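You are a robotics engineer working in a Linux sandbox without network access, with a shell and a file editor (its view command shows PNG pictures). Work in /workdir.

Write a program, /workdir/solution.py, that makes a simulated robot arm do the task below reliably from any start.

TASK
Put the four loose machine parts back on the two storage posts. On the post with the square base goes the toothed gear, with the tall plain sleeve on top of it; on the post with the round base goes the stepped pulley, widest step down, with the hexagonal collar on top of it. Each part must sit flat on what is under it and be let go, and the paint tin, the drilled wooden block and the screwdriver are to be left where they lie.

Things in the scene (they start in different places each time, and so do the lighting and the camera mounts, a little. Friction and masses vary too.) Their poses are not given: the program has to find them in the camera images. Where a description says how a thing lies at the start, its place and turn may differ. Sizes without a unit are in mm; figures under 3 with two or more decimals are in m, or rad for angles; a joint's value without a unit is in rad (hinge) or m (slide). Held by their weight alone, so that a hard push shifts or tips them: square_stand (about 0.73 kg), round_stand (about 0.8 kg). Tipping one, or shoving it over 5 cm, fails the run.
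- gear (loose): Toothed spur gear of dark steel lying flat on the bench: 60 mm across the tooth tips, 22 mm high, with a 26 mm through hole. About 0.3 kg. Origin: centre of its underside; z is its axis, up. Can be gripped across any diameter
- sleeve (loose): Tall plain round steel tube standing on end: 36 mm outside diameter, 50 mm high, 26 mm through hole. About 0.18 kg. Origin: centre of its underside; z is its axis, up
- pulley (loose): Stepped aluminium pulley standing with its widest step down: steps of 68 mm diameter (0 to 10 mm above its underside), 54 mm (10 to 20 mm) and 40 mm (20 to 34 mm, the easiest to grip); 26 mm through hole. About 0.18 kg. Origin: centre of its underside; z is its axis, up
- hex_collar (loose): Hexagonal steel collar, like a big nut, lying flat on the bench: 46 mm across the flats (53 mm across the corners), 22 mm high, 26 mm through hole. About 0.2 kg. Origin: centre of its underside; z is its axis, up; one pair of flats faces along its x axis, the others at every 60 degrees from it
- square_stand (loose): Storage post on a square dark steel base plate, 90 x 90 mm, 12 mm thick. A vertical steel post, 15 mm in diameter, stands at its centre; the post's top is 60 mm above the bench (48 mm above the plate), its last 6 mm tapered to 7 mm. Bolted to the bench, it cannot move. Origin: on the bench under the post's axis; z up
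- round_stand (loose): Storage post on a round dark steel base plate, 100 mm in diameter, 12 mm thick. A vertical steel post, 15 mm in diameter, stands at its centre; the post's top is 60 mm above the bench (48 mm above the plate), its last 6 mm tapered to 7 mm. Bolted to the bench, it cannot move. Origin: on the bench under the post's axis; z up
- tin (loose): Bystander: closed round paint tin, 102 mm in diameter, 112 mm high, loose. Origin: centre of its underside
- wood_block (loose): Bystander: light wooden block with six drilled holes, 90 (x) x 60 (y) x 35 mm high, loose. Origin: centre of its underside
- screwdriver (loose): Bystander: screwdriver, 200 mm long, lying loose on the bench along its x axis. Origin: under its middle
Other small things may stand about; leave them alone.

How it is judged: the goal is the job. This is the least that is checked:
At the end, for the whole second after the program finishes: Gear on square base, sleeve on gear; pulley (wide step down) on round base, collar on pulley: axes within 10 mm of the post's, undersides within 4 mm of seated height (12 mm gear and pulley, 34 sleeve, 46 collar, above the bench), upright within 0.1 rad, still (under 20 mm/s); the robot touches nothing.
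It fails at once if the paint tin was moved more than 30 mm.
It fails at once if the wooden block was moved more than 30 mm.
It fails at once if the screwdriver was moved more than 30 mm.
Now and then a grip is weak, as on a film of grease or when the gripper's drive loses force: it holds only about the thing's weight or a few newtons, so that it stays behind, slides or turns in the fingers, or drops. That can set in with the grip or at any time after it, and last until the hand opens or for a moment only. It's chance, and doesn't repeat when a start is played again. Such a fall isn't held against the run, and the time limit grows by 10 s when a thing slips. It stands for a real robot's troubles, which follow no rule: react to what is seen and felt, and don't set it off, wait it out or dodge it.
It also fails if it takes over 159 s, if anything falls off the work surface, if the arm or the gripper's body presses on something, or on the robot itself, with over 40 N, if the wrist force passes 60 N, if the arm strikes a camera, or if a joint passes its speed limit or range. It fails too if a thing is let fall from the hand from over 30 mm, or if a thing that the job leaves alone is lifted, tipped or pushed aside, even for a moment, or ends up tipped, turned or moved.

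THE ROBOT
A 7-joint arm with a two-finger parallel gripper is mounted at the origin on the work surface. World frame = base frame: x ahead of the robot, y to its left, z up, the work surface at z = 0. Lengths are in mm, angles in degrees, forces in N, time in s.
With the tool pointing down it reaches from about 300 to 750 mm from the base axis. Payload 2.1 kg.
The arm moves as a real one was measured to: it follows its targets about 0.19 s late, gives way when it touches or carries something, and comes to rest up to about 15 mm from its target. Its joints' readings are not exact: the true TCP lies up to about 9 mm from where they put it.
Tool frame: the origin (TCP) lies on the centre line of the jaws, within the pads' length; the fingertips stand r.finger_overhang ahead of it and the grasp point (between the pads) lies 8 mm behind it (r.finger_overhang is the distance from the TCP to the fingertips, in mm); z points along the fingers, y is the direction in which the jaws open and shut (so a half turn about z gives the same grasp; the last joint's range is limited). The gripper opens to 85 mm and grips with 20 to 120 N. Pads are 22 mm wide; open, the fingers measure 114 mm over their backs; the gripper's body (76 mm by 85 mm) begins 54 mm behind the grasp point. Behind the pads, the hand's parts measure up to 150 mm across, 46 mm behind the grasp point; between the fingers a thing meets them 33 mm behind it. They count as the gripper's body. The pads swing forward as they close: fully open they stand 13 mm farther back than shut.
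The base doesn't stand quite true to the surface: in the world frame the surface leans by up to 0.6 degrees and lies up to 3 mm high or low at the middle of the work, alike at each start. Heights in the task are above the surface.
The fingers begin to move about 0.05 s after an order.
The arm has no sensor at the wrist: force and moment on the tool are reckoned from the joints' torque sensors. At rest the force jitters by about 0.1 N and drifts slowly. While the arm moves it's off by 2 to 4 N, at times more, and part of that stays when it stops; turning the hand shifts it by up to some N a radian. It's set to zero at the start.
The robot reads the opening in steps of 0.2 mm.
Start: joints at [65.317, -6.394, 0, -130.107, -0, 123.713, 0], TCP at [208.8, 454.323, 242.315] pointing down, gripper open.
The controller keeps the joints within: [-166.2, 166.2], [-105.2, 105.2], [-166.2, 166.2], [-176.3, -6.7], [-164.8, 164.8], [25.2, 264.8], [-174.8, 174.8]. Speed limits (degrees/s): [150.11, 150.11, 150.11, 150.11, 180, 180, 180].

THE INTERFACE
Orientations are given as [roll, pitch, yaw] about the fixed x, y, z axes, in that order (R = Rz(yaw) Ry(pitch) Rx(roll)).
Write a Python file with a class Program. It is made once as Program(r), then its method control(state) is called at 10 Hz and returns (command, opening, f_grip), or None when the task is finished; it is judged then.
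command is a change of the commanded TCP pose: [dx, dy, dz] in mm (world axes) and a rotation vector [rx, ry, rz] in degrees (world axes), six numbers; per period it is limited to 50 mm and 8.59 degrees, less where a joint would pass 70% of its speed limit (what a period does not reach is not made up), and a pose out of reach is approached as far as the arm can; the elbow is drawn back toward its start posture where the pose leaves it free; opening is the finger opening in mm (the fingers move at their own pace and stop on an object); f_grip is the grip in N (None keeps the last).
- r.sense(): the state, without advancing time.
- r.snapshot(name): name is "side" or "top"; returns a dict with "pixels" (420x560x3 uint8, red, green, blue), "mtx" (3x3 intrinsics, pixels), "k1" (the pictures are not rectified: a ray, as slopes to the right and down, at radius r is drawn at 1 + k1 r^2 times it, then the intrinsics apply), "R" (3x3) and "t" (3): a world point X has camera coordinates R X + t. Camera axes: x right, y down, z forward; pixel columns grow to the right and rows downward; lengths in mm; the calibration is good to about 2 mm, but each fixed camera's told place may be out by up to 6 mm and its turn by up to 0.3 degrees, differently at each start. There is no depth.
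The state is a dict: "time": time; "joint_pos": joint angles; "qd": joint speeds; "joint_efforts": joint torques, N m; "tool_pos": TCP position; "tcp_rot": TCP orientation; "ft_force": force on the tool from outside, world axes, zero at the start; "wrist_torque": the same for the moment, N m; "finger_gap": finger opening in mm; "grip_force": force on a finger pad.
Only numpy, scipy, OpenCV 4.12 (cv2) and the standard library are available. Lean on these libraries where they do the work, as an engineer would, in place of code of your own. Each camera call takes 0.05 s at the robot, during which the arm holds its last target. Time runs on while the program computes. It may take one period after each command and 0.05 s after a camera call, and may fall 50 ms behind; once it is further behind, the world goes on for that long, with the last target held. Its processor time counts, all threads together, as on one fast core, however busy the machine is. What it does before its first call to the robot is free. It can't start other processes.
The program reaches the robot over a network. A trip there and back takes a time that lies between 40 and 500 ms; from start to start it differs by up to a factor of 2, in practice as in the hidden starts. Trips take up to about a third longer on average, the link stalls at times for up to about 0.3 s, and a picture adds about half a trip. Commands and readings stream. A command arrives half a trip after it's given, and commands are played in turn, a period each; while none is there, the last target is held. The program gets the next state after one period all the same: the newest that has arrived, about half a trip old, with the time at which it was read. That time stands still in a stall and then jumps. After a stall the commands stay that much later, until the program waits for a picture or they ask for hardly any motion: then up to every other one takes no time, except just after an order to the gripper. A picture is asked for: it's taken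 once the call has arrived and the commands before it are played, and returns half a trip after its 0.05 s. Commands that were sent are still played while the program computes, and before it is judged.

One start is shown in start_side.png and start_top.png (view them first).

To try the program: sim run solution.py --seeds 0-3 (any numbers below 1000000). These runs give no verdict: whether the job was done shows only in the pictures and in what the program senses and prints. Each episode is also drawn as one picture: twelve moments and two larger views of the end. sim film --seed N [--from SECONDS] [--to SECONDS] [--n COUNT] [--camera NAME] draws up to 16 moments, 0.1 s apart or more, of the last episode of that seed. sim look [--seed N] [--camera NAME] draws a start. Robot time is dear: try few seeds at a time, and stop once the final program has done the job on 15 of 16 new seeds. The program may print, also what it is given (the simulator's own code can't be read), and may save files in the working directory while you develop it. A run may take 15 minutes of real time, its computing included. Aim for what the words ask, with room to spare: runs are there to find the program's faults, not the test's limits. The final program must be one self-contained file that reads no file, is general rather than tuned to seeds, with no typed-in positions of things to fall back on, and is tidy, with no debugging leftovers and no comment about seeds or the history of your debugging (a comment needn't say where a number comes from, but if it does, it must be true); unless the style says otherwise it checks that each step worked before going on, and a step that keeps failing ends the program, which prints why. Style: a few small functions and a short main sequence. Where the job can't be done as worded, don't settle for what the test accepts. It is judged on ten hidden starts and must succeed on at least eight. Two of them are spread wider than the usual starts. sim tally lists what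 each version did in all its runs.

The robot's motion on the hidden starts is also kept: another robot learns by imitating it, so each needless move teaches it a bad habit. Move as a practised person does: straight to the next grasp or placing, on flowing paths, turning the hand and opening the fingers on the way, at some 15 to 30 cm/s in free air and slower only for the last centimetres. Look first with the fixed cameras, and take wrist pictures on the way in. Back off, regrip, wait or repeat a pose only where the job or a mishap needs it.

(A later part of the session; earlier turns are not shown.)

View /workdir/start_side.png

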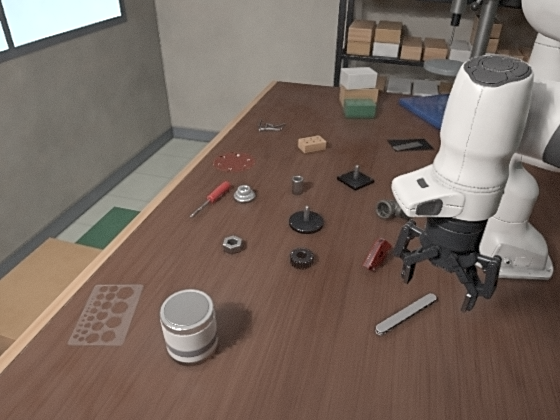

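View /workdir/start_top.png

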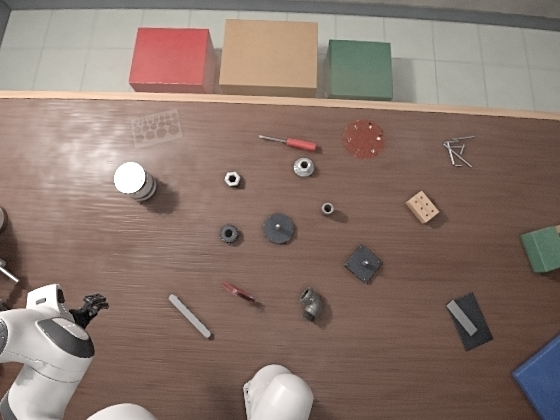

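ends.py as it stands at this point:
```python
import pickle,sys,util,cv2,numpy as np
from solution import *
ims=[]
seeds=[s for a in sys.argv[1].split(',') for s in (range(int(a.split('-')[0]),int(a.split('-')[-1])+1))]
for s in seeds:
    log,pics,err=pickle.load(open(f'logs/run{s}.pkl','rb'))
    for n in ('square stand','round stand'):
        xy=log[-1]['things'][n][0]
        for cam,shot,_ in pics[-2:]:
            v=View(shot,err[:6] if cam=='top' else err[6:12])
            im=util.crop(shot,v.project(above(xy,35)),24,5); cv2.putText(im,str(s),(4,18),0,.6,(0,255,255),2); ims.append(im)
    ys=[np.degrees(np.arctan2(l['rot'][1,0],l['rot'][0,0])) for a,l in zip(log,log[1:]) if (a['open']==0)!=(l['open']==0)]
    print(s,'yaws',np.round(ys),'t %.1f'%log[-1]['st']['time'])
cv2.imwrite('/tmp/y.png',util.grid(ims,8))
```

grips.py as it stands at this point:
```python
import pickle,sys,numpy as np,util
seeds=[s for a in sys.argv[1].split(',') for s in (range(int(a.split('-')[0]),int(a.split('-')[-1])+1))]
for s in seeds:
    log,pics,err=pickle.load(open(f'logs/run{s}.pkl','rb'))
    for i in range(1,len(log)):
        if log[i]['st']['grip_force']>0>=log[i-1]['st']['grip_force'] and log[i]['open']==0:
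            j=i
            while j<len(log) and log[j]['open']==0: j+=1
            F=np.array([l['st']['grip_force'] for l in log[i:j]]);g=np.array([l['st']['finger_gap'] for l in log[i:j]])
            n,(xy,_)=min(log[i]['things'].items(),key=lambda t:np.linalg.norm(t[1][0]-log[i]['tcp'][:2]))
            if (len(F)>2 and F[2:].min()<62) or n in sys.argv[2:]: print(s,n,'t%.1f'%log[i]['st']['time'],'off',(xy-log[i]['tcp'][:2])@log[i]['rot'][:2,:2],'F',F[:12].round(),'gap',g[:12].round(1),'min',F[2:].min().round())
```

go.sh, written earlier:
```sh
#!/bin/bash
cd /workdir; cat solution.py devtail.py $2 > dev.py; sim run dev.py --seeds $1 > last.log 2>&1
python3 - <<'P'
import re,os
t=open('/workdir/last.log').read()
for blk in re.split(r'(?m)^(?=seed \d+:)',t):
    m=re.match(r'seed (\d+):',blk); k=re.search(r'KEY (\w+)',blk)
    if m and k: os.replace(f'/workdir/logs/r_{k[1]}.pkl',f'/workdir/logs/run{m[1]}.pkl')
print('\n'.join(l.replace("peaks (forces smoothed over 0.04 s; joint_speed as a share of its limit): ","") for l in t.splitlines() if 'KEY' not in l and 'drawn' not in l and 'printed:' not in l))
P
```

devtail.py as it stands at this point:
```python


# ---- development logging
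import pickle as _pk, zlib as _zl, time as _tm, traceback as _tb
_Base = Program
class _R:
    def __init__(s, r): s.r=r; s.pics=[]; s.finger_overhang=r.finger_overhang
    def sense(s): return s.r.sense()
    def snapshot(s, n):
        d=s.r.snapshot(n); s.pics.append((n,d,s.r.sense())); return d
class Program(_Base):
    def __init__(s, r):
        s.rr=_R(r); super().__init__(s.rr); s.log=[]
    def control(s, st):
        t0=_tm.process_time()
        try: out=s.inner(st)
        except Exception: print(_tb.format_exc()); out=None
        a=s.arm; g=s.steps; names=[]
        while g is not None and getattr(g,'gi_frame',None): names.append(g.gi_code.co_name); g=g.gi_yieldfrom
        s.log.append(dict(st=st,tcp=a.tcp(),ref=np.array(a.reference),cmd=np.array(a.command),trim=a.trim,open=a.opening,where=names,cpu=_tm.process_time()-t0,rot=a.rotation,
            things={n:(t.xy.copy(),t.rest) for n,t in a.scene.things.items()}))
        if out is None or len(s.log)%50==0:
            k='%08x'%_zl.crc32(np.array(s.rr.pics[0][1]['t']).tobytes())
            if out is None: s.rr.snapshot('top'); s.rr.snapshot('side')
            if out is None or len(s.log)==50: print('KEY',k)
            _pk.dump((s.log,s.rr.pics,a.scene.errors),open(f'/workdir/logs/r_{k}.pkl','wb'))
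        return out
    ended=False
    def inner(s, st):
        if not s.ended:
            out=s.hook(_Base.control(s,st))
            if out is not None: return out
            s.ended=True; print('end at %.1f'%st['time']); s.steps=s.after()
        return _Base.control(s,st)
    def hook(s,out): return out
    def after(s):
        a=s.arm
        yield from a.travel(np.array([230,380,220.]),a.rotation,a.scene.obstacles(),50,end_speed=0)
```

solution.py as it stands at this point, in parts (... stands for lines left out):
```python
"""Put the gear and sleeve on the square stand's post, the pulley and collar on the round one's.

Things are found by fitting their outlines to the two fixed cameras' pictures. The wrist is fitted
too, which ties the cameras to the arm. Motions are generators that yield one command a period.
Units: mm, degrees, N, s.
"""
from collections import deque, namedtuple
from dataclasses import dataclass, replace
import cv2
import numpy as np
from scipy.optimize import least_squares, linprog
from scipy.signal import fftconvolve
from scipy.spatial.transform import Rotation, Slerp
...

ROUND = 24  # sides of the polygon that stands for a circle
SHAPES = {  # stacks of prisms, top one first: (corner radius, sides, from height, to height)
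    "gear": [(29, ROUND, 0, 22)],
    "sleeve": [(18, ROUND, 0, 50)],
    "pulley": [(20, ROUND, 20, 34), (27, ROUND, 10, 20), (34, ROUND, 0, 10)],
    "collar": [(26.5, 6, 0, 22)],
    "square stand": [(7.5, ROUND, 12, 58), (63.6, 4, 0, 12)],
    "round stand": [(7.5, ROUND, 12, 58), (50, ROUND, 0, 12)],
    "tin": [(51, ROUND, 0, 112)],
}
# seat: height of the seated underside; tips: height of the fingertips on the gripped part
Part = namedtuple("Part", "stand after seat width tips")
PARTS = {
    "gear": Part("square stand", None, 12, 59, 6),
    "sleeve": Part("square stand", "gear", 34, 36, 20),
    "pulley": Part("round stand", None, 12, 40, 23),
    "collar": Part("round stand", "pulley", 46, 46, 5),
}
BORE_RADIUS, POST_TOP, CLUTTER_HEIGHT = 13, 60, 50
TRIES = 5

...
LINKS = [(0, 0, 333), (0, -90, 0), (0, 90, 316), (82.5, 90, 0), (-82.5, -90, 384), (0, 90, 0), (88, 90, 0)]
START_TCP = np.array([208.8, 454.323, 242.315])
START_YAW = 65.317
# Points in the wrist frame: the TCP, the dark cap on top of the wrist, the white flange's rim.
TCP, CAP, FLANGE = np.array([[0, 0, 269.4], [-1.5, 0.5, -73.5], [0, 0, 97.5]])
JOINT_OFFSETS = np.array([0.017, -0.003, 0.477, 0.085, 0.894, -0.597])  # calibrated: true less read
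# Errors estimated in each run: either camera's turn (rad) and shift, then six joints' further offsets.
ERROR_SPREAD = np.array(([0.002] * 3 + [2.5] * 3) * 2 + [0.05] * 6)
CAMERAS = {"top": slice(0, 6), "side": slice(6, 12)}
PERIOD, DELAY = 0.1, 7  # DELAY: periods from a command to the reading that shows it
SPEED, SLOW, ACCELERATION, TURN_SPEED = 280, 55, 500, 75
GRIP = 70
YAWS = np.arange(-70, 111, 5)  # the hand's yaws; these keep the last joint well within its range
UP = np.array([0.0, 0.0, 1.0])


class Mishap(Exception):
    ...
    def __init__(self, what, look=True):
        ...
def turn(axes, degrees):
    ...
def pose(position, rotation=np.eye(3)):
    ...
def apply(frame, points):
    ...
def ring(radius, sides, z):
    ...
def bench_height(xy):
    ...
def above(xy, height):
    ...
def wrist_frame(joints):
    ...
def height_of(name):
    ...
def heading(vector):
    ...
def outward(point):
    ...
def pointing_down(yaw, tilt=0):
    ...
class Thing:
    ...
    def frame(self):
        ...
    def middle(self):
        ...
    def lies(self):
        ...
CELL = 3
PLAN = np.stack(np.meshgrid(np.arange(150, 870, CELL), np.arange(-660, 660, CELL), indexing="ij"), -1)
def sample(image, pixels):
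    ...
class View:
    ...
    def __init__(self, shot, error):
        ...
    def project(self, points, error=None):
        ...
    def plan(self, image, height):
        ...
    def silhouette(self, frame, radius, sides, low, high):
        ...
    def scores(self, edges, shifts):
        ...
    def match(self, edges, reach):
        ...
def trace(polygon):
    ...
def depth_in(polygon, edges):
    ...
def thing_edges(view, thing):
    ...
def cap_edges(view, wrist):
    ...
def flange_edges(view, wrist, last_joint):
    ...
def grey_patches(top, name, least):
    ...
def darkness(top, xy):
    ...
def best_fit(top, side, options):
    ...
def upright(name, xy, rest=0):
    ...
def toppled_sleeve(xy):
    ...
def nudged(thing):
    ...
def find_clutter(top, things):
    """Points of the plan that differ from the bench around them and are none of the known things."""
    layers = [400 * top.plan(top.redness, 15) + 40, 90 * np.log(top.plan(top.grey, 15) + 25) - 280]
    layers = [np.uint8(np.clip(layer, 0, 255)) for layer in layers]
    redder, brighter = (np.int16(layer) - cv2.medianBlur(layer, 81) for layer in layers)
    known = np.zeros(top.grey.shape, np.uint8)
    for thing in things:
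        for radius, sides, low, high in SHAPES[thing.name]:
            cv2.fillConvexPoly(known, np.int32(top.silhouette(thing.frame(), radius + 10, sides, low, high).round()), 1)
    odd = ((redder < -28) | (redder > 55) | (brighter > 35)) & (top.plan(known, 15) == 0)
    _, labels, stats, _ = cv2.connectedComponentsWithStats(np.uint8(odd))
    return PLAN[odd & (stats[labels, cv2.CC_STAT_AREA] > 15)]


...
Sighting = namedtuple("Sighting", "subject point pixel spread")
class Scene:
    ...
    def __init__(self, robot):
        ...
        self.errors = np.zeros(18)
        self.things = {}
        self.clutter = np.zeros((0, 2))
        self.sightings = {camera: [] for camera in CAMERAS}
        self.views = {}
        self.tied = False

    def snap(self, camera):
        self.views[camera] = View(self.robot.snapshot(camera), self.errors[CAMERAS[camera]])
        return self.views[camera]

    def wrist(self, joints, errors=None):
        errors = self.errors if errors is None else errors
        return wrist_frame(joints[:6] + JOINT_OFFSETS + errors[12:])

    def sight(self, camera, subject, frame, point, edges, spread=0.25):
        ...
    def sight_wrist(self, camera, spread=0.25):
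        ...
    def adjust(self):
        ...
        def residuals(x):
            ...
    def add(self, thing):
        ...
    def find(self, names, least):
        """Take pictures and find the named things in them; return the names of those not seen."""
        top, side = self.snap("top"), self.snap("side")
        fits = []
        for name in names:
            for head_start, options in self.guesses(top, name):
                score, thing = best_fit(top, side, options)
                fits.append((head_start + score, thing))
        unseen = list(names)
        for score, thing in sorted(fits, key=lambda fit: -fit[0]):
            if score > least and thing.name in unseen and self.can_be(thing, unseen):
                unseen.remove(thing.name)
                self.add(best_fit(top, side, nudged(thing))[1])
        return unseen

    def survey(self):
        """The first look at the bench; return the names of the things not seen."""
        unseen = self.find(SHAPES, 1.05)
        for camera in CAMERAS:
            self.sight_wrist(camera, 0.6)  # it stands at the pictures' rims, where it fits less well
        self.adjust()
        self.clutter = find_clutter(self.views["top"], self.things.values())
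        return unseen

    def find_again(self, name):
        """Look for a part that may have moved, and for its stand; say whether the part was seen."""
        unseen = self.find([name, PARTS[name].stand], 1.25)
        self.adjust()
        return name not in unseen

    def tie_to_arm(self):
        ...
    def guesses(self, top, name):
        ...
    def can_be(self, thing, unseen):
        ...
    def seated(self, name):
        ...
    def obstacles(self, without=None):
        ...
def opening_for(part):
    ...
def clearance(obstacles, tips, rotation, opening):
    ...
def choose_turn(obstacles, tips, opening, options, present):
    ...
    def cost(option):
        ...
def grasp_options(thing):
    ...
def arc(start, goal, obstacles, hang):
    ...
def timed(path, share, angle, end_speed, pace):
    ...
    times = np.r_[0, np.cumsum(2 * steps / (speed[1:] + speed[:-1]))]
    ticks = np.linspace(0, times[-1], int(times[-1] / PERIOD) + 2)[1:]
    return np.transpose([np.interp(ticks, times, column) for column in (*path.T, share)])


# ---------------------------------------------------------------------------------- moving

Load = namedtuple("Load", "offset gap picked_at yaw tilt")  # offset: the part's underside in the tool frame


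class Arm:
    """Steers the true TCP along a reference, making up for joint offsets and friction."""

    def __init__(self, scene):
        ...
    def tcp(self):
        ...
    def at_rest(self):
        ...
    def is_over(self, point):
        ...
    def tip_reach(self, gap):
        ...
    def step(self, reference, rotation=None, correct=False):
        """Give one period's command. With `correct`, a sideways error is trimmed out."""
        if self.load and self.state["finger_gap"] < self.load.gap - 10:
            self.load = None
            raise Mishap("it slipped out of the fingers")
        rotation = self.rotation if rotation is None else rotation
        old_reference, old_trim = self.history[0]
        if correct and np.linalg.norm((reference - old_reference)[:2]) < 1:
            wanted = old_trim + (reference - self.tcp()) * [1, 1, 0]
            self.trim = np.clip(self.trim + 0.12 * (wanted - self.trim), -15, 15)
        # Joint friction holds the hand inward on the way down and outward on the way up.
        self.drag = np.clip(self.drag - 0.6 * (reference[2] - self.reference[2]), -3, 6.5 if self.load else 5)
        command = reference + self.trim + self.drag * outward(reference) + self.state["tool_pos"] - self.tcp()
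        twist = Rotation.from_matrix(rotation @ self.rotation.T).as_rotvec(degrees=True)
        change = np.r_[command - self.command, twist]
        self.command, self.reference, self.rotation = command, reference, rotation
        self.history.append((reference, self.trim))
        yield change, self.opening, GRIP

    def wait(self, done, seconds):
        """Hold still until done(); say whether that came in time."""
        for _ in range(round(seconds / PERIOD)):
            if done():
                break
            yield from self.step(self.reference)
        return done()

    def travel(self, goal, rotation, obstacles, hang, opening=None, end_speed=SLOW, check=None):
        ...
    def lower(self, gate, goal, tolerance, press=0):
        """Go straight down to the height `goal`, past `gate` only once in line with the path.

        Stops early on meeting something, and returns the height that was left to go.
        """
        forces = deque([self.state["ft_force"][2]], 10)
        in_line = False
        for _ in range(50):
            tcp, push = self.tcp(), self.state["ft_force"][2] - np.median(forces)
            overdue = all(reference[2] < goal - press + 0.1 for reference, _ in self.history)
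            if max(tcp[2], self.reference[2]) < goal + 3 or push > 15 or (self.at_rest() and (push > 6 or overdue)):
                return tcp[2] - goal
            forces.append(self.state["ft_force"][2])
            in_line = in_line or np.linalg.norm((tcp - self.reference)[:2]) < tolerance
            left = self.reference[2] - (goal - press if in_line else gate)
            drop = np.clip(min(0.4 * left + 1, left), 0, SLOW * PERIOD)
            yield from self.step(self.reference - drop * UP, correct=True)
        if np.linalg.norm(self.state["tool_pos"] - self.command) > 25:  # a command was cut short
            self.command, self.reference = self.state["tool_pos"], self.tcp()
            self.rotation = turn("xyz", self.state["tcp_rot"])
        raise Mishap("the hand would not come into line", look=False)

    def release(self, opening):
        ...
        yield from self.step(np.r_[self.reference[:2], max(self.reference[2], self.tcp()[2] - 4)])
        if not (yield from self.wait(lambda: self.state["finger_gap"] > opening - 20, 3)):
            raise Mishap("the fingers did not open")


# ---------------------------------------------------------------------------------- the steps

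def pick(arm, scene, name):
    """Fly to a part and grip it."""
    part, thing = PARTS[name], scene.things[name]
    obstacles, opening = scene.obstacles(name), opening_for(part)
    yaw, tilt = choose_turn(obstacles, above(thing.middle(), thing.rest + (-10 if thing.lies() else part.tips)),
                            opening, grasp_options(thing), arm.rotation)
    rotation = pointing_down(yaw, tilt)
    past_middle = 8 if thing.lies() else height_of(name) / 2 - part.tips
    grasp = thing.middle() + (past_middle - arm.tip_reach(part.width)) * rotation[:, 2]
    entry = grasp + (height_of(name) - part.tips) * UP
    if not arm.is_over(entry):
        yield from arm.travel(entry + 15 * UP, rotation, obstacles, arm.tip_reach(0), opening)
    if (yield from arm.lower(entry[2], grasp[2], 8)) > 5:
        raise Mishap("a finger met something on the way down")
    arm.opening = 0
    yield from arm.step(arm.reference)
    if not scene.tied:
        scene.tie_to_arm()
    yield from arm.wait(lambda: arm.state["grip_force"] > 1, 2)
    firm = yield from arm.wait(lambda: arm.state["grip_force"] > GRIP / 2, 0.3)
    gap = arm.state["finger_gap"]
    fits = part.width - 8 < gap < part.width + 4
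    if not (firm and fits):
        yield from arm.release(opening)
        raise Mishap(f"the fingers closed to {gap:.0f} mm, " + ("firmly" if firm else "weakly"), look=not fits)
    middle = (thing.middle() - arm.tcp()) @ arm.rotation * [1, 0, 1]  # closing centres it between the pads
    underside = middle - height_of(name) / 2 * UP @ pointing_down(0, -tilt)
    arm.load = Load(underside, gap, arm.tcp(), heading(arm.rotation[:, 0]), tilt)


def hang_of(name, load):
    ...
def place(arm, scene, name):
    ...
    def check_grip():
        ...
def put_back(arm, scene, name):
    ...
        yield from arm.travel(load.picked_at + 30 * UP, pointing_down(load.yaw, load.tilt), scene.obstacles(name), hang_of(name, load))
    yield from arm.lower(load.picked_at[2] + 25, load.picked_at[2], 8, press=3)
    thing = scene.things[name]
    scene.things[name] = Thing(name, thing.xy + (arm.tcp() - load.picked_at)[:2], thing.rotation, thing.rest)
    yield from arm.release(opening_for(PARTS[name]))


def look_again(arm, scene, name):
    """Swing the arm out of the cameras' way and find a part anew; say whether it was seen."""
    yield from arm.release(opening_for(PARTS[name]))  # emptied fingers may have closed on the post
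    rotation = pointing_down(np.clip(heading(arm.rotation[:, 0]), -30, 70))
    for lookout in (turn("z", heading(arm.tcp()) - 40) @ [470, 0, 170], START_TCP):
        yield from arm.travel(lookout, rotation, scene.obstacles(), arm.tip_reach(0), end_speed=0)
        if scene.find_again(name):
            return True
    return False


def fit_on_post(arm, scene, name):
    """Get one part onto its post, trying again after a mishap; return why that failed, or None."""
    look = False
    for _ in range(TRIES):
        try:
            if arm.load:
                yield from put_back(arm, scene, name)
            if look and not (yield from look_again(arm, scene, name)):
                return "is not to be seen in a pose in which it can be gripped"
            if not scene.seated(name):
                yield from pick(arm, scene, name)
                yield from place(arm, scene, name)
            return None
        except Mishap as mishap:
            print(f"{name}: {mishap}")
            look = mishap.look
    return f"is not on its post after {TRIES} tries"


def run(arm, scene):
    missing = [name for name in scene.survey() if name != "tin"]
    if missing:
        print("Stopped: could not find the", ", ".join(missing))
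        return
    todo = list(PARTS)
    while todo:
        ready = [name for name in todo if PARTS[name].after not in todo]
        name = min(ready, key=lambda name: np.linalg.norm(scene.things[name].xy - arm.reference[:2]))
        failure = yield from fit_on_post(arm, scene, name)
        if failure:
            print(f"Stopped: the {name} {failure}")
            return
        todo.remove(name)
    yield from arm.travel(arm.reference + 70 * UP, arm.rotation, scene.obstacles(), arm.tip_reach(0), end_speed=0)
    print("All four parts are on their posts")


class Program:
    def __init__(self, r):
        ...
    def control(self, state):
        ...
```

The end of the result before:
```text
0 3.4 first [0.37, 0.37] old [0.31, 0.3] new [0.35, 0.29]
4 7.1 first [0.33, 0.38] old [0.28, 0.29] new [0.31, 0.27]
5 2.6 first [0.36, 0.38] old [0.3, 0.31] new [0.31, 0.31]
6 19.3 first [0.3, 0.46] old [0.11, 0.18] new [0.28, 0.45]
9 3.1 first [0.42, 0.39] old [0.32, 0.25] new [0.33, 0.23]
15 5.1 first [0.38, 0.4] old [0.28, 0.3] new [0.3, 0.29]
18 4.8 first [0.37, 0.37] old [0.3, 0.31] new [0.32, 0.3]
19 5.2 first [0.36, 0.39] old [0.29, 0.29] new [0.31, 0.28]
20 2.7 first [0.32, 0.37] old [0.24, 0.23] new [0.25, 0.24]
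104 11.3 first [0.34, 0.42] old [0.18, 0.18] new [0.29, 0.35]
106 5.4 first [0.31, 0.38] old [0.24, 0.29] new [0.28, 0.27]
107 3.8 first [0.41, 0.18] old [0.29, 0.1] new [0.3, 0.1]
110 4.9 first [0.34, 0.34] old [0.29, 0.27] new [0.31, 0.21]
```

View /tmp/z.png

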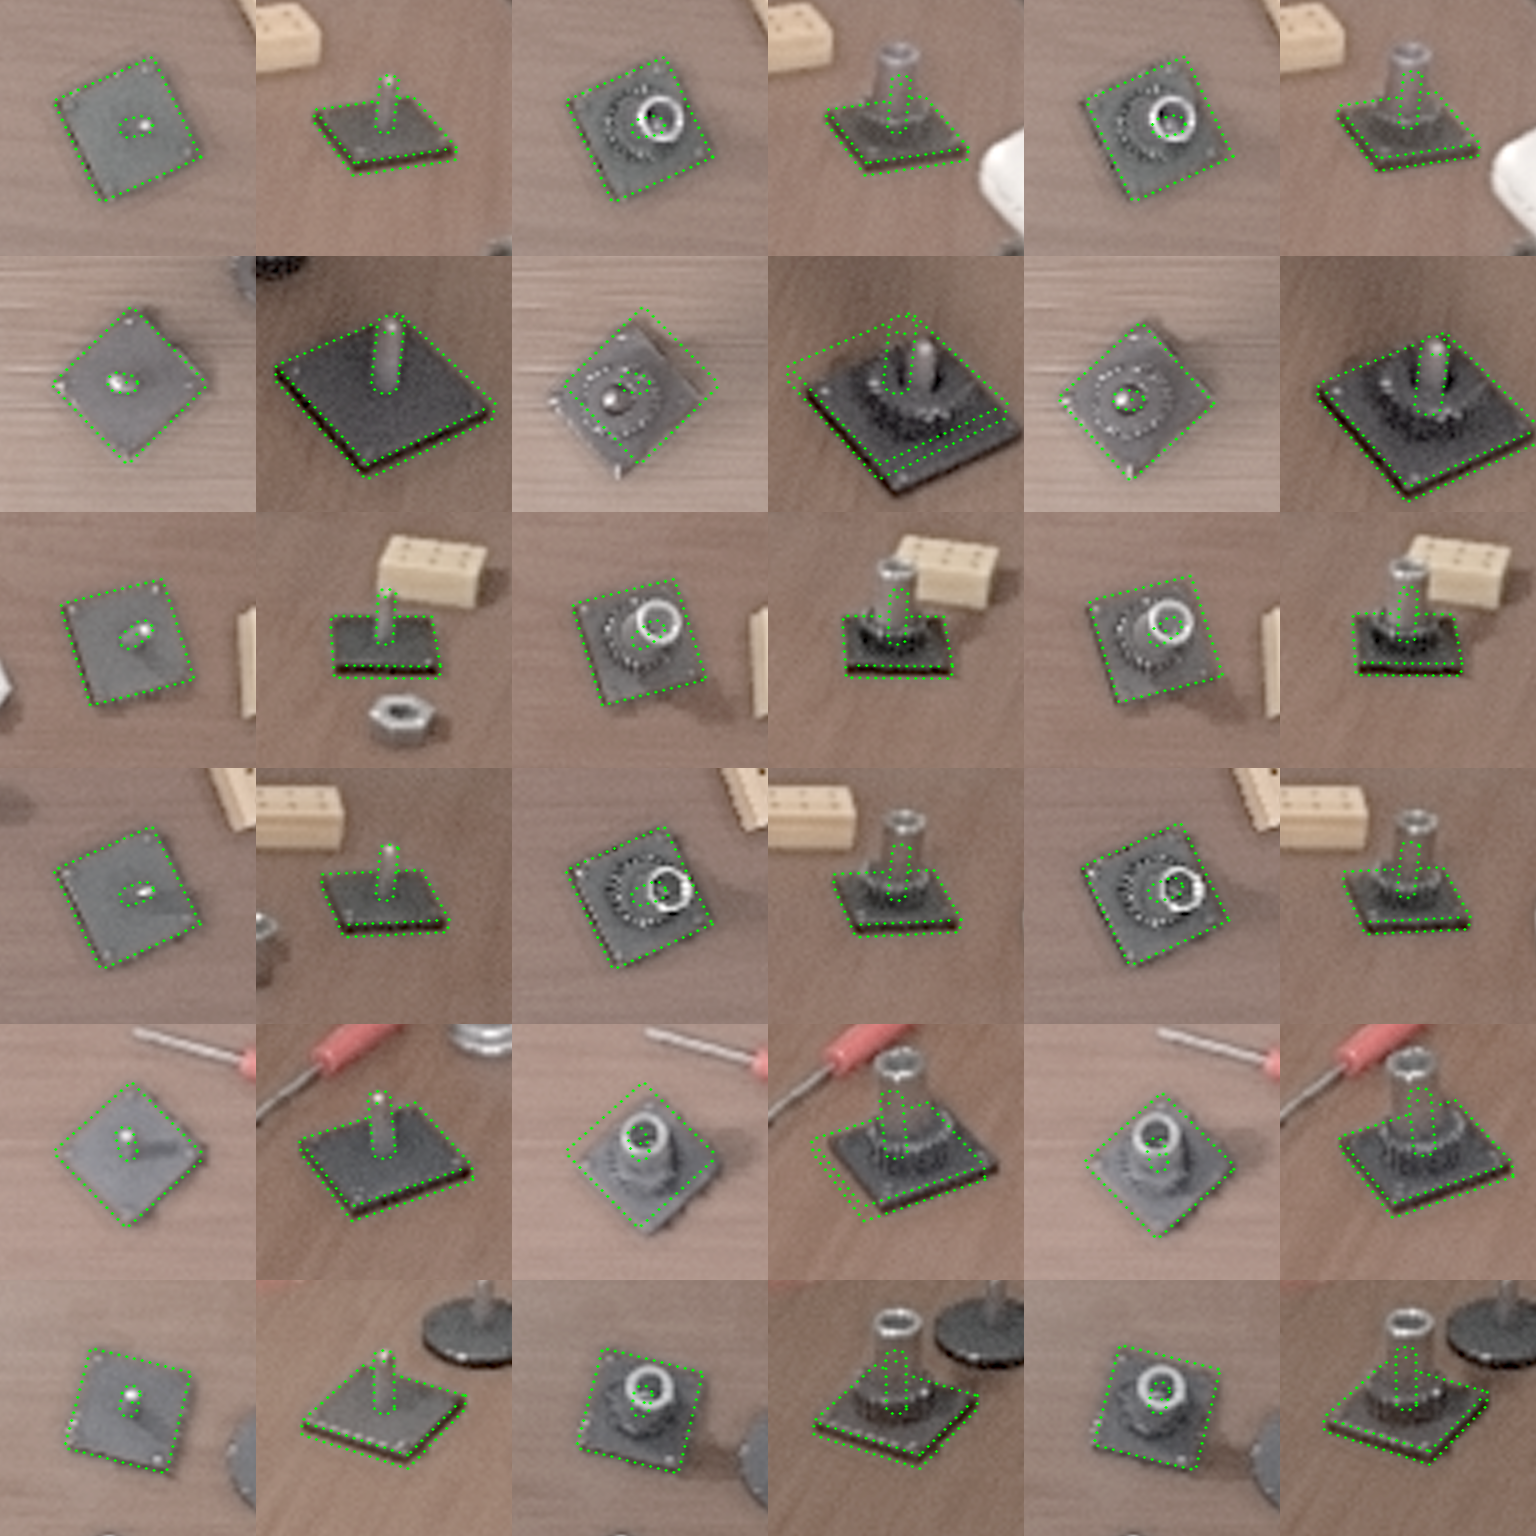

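```bash
cd /workdir; python3 - <<'E'
s=open('solution.py').read()
def rep(a,b):
    global s
    assert a in s,a
    s=s.replace(a,b)
rep("cv2.CC_STAT_AREA] > 15","cv2.CC_STAT_AREA] > 25")
rep("6.5 if self.load else 5)","5.5)")
rep("self.load.gap - 10","self.load.gap - 6")
rep('''    def snap(self, camera):
        self.views[camera] = View(self.robot.snapshot(camera), self.errors[CAMERAS[camera]])
        return self.views[camera]
''','''    def snap(self, *cameras):
        for camera in cameras:
            self.views[camera] = View(self.robot.snapshot(camera), self.errors[CAMERAS[camera]])
''')
rep('''        """Take pictures and find the named things in them; return the names of those not seen."""
        top, side = self.snap("top"), self.snap("side")
''','''        """Find the named things in the last pictures; return the names of those not seen."""
        top, side = self.views["top"], self.views["side"]
''')
rep('''        unseen = self.find(SHAPES, 1.05)
''','''        self.snap("top", "side")
        unseen = self.find(SHAPES, 1.05)
''')
rep('''        unseen = self.find([name, PARTS[name].stand], 1.25)
        self.adjust()
        return name not in unseen
''','''        self.snap("top", "side")
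        stand = self.things[PARTS[name].stand]
        self.find([stand.name], 1.25)
        self.adjust()
        if self.agreement(self.things[stand.name]) < self.agreement(stand) + 0.08:
            self.things[stand.name] = stand  # it has not moved, and was seen best while it was bare
        unseen = self.find([name], 1.25)
        self.adjust()
        return not unseen

    def agreement(self, thing):
        return sum(view.scores(thing_edges(view, thing), [[0, 0]])[0] for view in self.views.values())
''')
a=s.index('def pick(arm'); b=s.index('def look_again(')
s=s[:a]+'''def reach_for(arm, scene, name):
    """Bring the open fingers down around a part; return the hand's tilt."""
    part, thing = PARTS[name], scene.things[name]
    obstacles, opening = scene.obstacles(name), opening_for(part)
    past_middle = 8 if thing.lies() else height_of(name) / 2 - part.tips  # of the fingertips
    yaw, tilt = choose_turn(obstacles, thing.middle() - past_middle * UP, opening, grasp_options(thing), arm.rotation)
    rotation = pointing_down(yaw, tilt)
    grasp = thing.middle() + (past_middle - arm.tip_reach(part.width)) * rotation[:, 2]
    entry = grasp + (height_of(name) - part.tips) * UP
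    if not arm.is_over(entry):
        yield from arm.travel(entry + 22 * UP, rotation, obstacles, arm.tip_reach(0), opening)
    if (yield from arm.lower(entry[2], grasp[2], tolerance=8)) > 5:
        raise Mishap("a finger met something on the way down")
    return tilt


def pick(arm, scene, name):
    """Fly to a part and grip it."""
    part, thing = PARTS[name], scene.things[name]
    tilt = yield from reach_for(arm, scene, name)
    arm.opening = part.width - 14  # no further, so that emptied fingers cannot clamp a post
    yield from arm.step(arm.reference)
    if not scene.tied:
        scene.tie_to_arm()
    yield from arm.wait(lambda: arm.state["grip_force"] > 1, 1.5)
    firm = yield from arm.wait(lambda: arm.state["grip_force"] > GRIP / 2, 0.3)
    gap, force = arm.state["finger_gap"], arm.state["grip_force"]
    fits = part.width - 8 < gap < part.width + 4
    if not (firm and fits):
        yield from arm.release(opening_for(part))
        raise Mishap(f"the fingers closed to {gap:.0f} mm with {force:.0f} N", look=not fits)
    middle = (thing.middle() - arm.tcp()) @ arm.rotation * [1, 0, 1]  # closing centres it between the pads
    underside = middle - height_of(name) / 2 * UP @ pointing_down(0, -tilt)
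    hang = underside[2] + height_of(name) - part.tips - 10
    arm.load = Load(underside, hang, gap, arm.tcp(), heading(arm.rotation[:, 0]), tilt)


def place(arm, scene, name):
    """Carry the gripped part to its post, lower it onto its seat and let go."""
    part, load = PARTS[name], arm.load
    post, obstacles, opening = scene.things[part.stand].xy, scene.obstacles(name), opening_for(part)
    beside = obstacles[(np.linalg.norm(obstacles[:, :2] - post, axis=1) > 40) & (obstacles[:, 2] > 20)]
    options = [(yaw, -load.tilt) for yaw in (load.yaw, *YAWS)]
    rotation = pointing_down(*choose_turn(beside, above(post, part.seat + part.tips), opening, options, arm.rotation))
    entry, seat = (above(post, height) - rotation @ load.underside for height in (POST_TOP, part.seat))
    yield from arm.travel(entry + 28 * UP, rotation, obstacles, load.hang, check=arm.check_lift)
    left = yield from arm.lower(entry[2] + 3, seat[2], tolerance=5, press=3)
    # A part that has slid in the fingers is seated early; one that stops below the post's top is on it.
    if left > min(POST_TOP - part.seat - 3, 25):
        raise Mishap(f"it stopped {left:.0f} mm above its seat")
    yield from arm.release(opening)
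    scene.things[name] = Thing(name, post, np.eye(3), part.seat)
    if left > 6:
        raise Mishap(f"it met its seat {left:.0f} mm early")


def put_back(arm, scene, name):
    """Set the gripped part down where it was picked up."""
    load, thing = arm.load, scene.things[name]
    if not arm.is_over(load.picked_at):
        rotation = pointing_down(load.yaw, load.tilt)
        yield from arm.travel(load.picked_at + 30 * UP, rotation, scene.obstacles(name), load.hang)
    yield from arm.lower(load.picked_at[2] + 25, load.picked_at[2], tolerance=8, press=3)
    scene.things[name] = replace(thing, xy=thing.xy + (arm.tcp() - load.picked_at)[:2])
    yield from arm.release(opening_for(PARTS[name]))


'''+s[b:]
rep('''Load = namedtuple("Load", "offset gap picked_at yaw tilt")  # offset: the part's underside in the tool frame''',
'''# underside: in the tool frame; hang: how far below the TCP the part may reach if it slides in the fingers
Load = namedtuple("Load", "underside hang gap picked_at yaw tilt")''')
rep('''    def wait(self, done''','''    def check_lift(self):
        """A grip that goes weak while the part is still close to the bench is better taken again."""
        if self.state["grip_force"] < GRIP / 4 and np.linalg.norm(self.tcp() - self.load.picked_at) < 20:
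            raise Mishap("the grip went weak", look=False)

    def wait(self, done''')
rep("  # emptied fingers may have closed on the post","")
rep('''        if np.linalg.norm(self.state["tool_pos"] - self.command) > 25:  # a command was cut short
''','''        if np.linalg.norm(self.state["tool_pos"] - self.command) > 25:  # a joint's limit cut a command short
''')
rep('''            if look and not (yield from look_again(arm, scene, name)):
''','''            if look and not (yield from look_again(arm, scene, name)) and not scene.seated(name):
''')
rep("periods from a command to the reading that shows it","periods from a command until the readings have settled on it")
open('solution.py','w').write(s)
d=open('devtail.py').read().replace("open=a.opening,","open=0 if a.opening in (45,22,26,32) else a.opening,")
open('devtail.py','w').write(d)
E
cat > inject3.py <<'E'
# test hooks: wrong beliefs about a stand and a part, and a drop during insertion
    def hook(s,out):
        a=s.arm; T=a.scene.things
        if not hasattr(s,'done'): s.done=set(); s.n=0
        g=s.steps.gi_yieldfrom
        if out is None or g is None or g.gi_code.co_name!='fit_on_post': return out
        name=g.gi_frame.f_locals['name']
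        if a.scene.tied and 'stand' not in s.done:
            s.done.add('stand'); s.first=name
            o='round stand' if name=='gear' else 'square stand'; T[o]=replace(T[o],xy=T[o].xy+[0,14]); print('SHIFT',o)
            o='sleeve' if name=='gear' else 'collar'; T[o]=replace(T[o],xy=T[o].xy+[16,-14]); print('SHIFT',o)
        if a.load and name==getattr(s,'first',0) and name not in s.done and a.is_over(T[PARTS[name].stand].xy) and a.reference[2]-a.load.underside[2]<40:
            s.done.add(name); s.n=3; s.g=a.load.gap; print('DROP',name)
        if s.n: s.n-=1; return out[0],s.g+8,out[2]
        return out
E
awk 'length>120' solution.py; ./go.sh 111-113 inject3.py; python3 ends.py 111-113; python3 grips.py 111 sleeve gear pulley collar| cut -c1-200
```

View /tmp/y.png

```text
        things = list({s.subject: None for seen in self.sightings.values() for s in seen if isinstance(s.subject, Thing)})
seed 111: ran (50.03 s, 1.01 s of it while the program computed)
  {'wrist_N': 13.99, 'joint_speed': 0.4}
    SHIFT square stand
    SHIFT collar
    DROP pulley
    pulley: it slipped out of the fingers
    collar: a finger met something on the way down
    All four parts are on their posts
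    end at 45.6
seed 112: ran (63.49 s, 1.5 s of it while the program computed)
  {'wrist_N': 32.03, 'joint_speed': 0.39}
    SHIFT square stand
    SHIFT collar
    DROP pulley
    pulley: it slipped out of the fingers
    collar: a finger met something on the way down
    gear: it stopped 46 mm above its seat
    All four parts are on their posts
    end at 58.8
seed 113: ran (63.05 s, 1.56 s of it while the program computed)
  {'wrist_N': 19.92, 'joint_speed': 0.38}
    SHIFT round stand
    SHIFT sleeve
    DROP gear
    gear: it slipped out of the fingers
    pulley: it stopped 47 mm above its seat
    sleeve: a finger met something on the way down
    All four parts are on their posts
    end at 57.5
3 run
111 yaws [ 65.  65.  25.  25.  -8.  -8. -25. -25.] t 47.9
112 yaws [65. 65. 74. 74. 75. 75. 70. 70. 90. 90.] t 61.4
113 yaws [65. 65. 65. 65. 65. 65. 65. 65. 28. 28.] t 60.8
111 pulley t5.4 off [-1.04 -1.16] F [71. 71. 71. 71. 71. 70. 70. 70. 70. 70. 70. 70.] gap [37.1 37.1 37.1 37.1 37.1 37.1 37.1 37.1 37.1 37.1 37.1 37.1] min 0.0
111 gear t17.9 off [ 0.08 -1.06] F [52. 76. 77. 77. 77. 77. 76. 76. 76. 76. 76. 76.] gap [59.8 59.  59.  59.  59.  59.  59.  59.  59.  59.  59.  59. ] min 76.0
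111 collar t32.1 off [-3.05  1.9 ] F [74. 74. 74. 75. 75. 74. 74. 74. 74. 74. 74. 74.] gap [44.5 44.5 44.5 44.5 44.5 44.5 44.5 44.5 44.5 44.5 44.5 44.5] min 74.0
111 sleeve t40.4 off [1.37 1.19] F [70. 70. 70. 70. 70. 70. 70. 70. 70. 70. 70. 70.] gap [33.9 33.9 33.9 33.9 33.9 33.9 33.9 33.9 33.9 33.9 33.9 33.9] min 70.0
```

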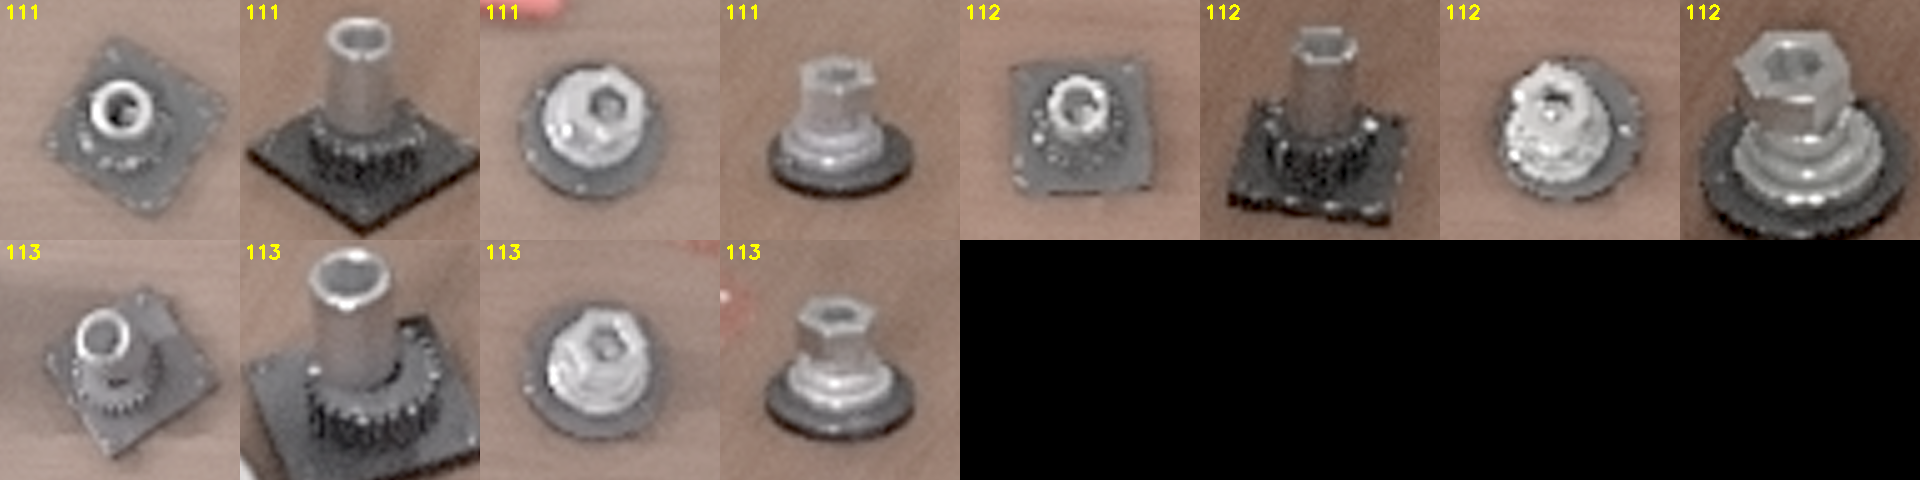

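```bash
cd /workdir; python3 - <<'E'
s=open('solution.py').read()
a='''        things = list({s.subject: None for seen in self.sightings.values() for s in seen if isinstance(s.subject, Thing)})
'''
assert a in s
s=s.replace(a,'''        subjects = [sighting.subject for seen in self.sightings.values() for sighting in seen]
        things = list(dict.fromkeys(subject for subject in subjects if isinstance(subject, Thing)))
''')
open('solution.py','w').write(s)
E
sed -n '/^class Scene/,/^def grasp_options/p' solution.py; wc -l solution.py; sim run solution.py --seeds 200-207 | sed 's/peaks (forces.*limit): //' | grep -v 'printed:'
```

```text
class Scene:
    """Where things are, with the errors of the cameras and joints that best explain the pictures."""

    def __init__(self, robot):
        self.robot = robot
        self.errors = np.zeros(18)
        self.things = {}
        self.clutter = np.zeros((0, 2))
        self.sightings = {camera: [] for camera in CAMERAS}
        self.views = {}
        self.tied = False

    def snap(self, *cameras):
        for camera in cameras:
            self.views[camera] = View(self.robot.snapshot(camera), self.errors[CAMERAS[camera]])

    def wrist(self, joints, errors=None):
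        errors = self.errors if errors is None else errors
        return wrist_frame(joints[:6] + JOINT_OFFSETS + errors[12:])

    def sight(self, camera, subject, frame, point, edges, spread=0.25):
        """Note where a point on the subject shows; say whether its edges were found."""
        view = self.views[camera]
        score, shift = view.match(edges, 6)
        if score > 0.22:
            self.sightings[camera].append(Sighting(subject, point, view.project(apply(frame, point)) + shift, spread))
        return score > 0.22

    def sight_wrist(self, camera, spread=0.25):
        """Note where the wrist shows in the camera's last picture. The arm must be at rest."""
        view, joints = self.views[camera], self.robot.sense()["joint_pos"]
        wrist = self.wrist(joints)
        if camera == "top":
            return self.sight(camera, joints, wrist, CAP, cap_edges(view, wrist), spread)
        return self.sight(camera, joints, wrist, FLANGE, flange_edges(view, wrist, joints[6]), spread)

    def adjust(self):
        """Fit the errors and the things' places to all sightings."""
        subjects = [sighting.subject for seen in self.sightings.values() for sighting in seen]
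        things = list(dict.fromkeys(subject for subject in subjects if isinstance(subject, Thing)))

        def residuals(x):
            errors, places = x[:18] * ERROR_SPREAD, dict(zip(things, x[18:].reshape(-1, 2)))
            misses = [x[:18]]
            for camera, seen in self.sightings.items():
                points = [above(places[subject], subject.rest) + subject.rotation @ point if isinstance(subject, Thing)
                          else apply(self.wrist(subject, errors), point) for subject, point, _, _ in seen]
                pixels = self.views[camera].project(np.reshape(points, (-1, 3)), errors[CAMERAS[camera]])
                misses += [(pixel - s.pixel) / s.spread for pixel, s in zip(pixels, seen)]
            return np.concatenate(misses)

        guess = np.concatenate([self.errors / ERROR_SPREAD] + [thing.xy for thing in things])
        fit = least_squares(residuals, guess, loss="soft_l1", f_scale=2, ftol=1e-3).x
        self.errors[:] = fit[:18] * ERROR_SPREAD
        for thing, xy in zip(things, fit[18:].reshape(-1, 2)):
            thing.xy = xy

    def add(self, thing):
        self.things[thing.name] = thing
        spread = 1 if thing.name == "tin" else 0.25  # the tin's lid and label blur its fit
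        for camera, view in self.views.items():
            self.sight(camera, thing, thing.frame(), 15 * UP, thing_edges(view, thing), spread)

    def find(self, names, least):
        """Find the named things in the last pictures; return the names of those not seen."""
        top, side = self.views["top"], self.views["side"]
        fits = []
        for name in names:
            for head_start, options in self.guesses(top, name):
                score, thing = best_fit(top, side, options)
                fits.append((head_start + score, thing))
        unseen = list(names)
        for score, thing in sorted(fits, key=lambda fit: -fit[0]):
            if score > least and thing.name in unseen and self.can_be(thing, unseen):
                unseen.remove(thing.name)
                self.add(best_fit(top, side, nudged(thing))[1])
        return unseen

    def survey(self):
        """The first look at the bench; return the names of the things not seen."""
        self.snap("top", "side")
        unseen = self.find(SHAPES, 1.05)
        for camera in CAMERAS:
            self.sight_wrist(camera, 0.6)  # it stands at the pictures' rims, where it fits less well
        self.adjust()
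        self.clutter = find_clutter(self.views["top"], self.things.values())
        return unseen

    def find_again(self, name):
        """Look for a part that may have moved, and for its stand; say whether the part was seen."""
        self.snap("top", "side")
        stand = self.things[PARTS[name].stand]
        self.find([stand.name], 1.25)
        self.adjust()
        if self.agreement(self.things[stand.name]) < self.agreement(stand) + 0.08:
            self.things[stand.name] = stand  # it has not moved, and was seen best while it was bare
        unseen = self.find([name], 1.25)
        self.adjust()
        return not unseen

    def agreement(self, thing):
        return sum(view.scores(thing_edges(view, thing), [[0, 0]])[0] for view in self.views.values())

    def tie_to_arm(self):
        """Refine the estimates with pictures of the wrist among the things."""
        found = []
        for camera in ("side", "top"):
            self.snap(camera)
            found.append(self.sight_wrist(camera))
        self.adjust()
        self.tied = all(found)

    def guesses(self, top, name):
        """Where a thing may be, each with a head start for its score.

        At first that is upright on the bench; a part that fell may also be on its seat, or toppled.
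        """
        fell = name in PARTS and name in self.things
        for correlation, xy in grey_patches(top, name, 0.5 if fell else 0.62):
            yield correlation + (darkness(top, xy) / 2 if name == "gear" else 0), upright(name, xy)
        if fell:
            yield 0.88, upright(name, self.things[PARTS[name].stand].xy, PARTS[name].seat)
        if fell and name == "sleeve":
            for _, xy in grey_patches(top, "collar", 0.45):  # from above they are about the same size
                yield 0.78, toppled_sleeve(xy)

    def can_be(self, thing, unseen):
        """Whether a newly seen thing agrees with what else is known."""
        if thing.name in PARTS and thing.rest == PARTS[thing.name].seat:
            return True
        if thing.name not in PARTS and thing.name in self.things:
            return np.linalg.norm(thing.xy - self.things[thing.name].xy) < 50
        others = np.reshape([other.xy for other in self.things.values() if other.name not in unseen], (-1, 2))
        return all(np.all(np.linalg.norm(points - thing.middle()[:2], axis=1) > apart)
                   for points, apart in ((others, 30), (self.clutter, 8)))

    def seated(self, name):
        thing, part = self.things[name], PARTS[name]
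        return thing.rest == part.seat and np.linalg.norm(thing.xy - self.things[part.stand].xy) < 10

    def obstacles(self, without=None):
        """Points on top of everything but the named thing."""
        height = CLUTTER_HEIGHT if "tin" in self.things else height_of("tin")
        points = [np.c_[self.clutter, np.full(len(self.clutter), height)]]
        for thing in self.things.values():
            for radius, sides, _, high in SHAPES[thing.name] if thing.name != without else []:
                rim = trace(ring(radius, sides, 0)[:, :2])[::4, :2]
                points.append(apply(thing.frame(), np.c_[rim, np.full(len(rim), high)]))
        return np.concatenate(points)


# ---------------------------------------------------------------------------------- planning

def opening_for(part):
    return min(85, part.width + 26)


def clearance(obstacles, tips, rotation, opening):
    """The least room around the open hand, with its fingertips at `tips`, as it comes down."""
    x, y, z = ((obstacles - tips) @ rotation).T
    room = np.inf
    for half_x, half_y, behind in ((12, opening / 2 + 15, 0), (20, 75, 38), (40, 44, 60), (100, 100, 170)):
        gaps = np.maximum([abs(x) - half_x, abs(y) - half_y, z + behind], 0)
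        room = min(room, np.linalg.norm(gaps, axis=0).min(initial=np.inf))
    return room


def choose_turn(obstacles, tips, opening, options, present):
    """Of the (yaw, tilt) options, the one that leaves the hand room and needs little turning."""
    near = obstacles[np.linalg.norm(obstacles[:, :2] - tips[:2], axis=1) < 120 + 2 * obstacles[:, 2]]

    def cost(option):
        yaw, rotation = option[0], pointing_down(*option)
        room = min(clearance(near, tips, rotation, opening), 20)
        reach = np.linalg.norm((tips - TCP[2] * rotation[:, 2])[:2])  # of the wrist
        strain = 3 * max(0, 450 - reach, reach - 700) + 3 * max(0, abs(yaw - heading(tips)) + abs(option[1]) - 125)
        return abs(yaw - heading(present[:, 0])) + 0.3 * abs(yaw - 30) + 0.7 * (20 - room) ** 2 + strain

    return min(options, key=cost)


def grasp_options(thing):
784 solution.py
seed 200: ran (38.23 s, 0.55 s of it while the program computed)
  {'wrist_N': 13.97, 'joint_speed': 0.33}
    sleeve: the grip went weak
    All four parts are on their posts
seed 201: ran (37.29 s, 0.46 s of it while the program computed)
  {'wrist_N': 14.9, 'joint_speed': 0.36}
    sleeve: the grip went weak
    All four parts are on their posts
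seed 202: ran (39.28 s, 0.62 s of it while the program computed)
  {'wrist_N': 17.19, 'joint_speed': 0.37}
    collar: the grip went weak
    All four parts are on their posts
seed 203: ran (37.27 s, 0.47 s of it while the program computed)
  {'wrist_N': 13.75, 'joint_speed': 0.34}
    pulley: the fingers closed to 38 mm with 32 N
    All four parts are on their posts
seed 204: ran (36.51 s, 0.61 s of it while the program computed)
  {'wrist_N': 14.43, 'joint_speed': 0.36}
    All four parts are on their posts
seed 205: ran (40.63 s, 0.51 s of it while the program computed)
  {'wrist_N': 13.12, 'joint_speed': 0.29}
    sleeve: the grip went weak
    All four parts are on their posts
seed 206: ran (36.85 s, 0.58 s of it while the program computed)
  {'wrist_N': 14.0, 'joint_speed': 0.34}
    All four parts are on their posts
seed 207: ran (36.04 s, 0.92 s of it while the program computed)
  {'wrist_N': 16.18, 'joint_speed': 0.36}
    All four parts are on their posts
seed 200 drawn, picture: /workdir/pics/film_87_200.png
seed 201 drawn, picture: /workdir/pics/film_87_201.png
seed 202 drawn, picture: /workdir/pics/film_87_202.png
seed 203 drawn, picture: /workdir/pics/film_87_203.png
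seed 204 drawn, picture: /workdir/pics/film_87_204.png
seed 205 drawn, picture: /workdir/pics/film_87_205.png
seed 206 drawn, picture: /workdir/pics/film_87_206.png
seed 207 drawn, picture: /workdir/pics/film_87_207.png
8 run
```

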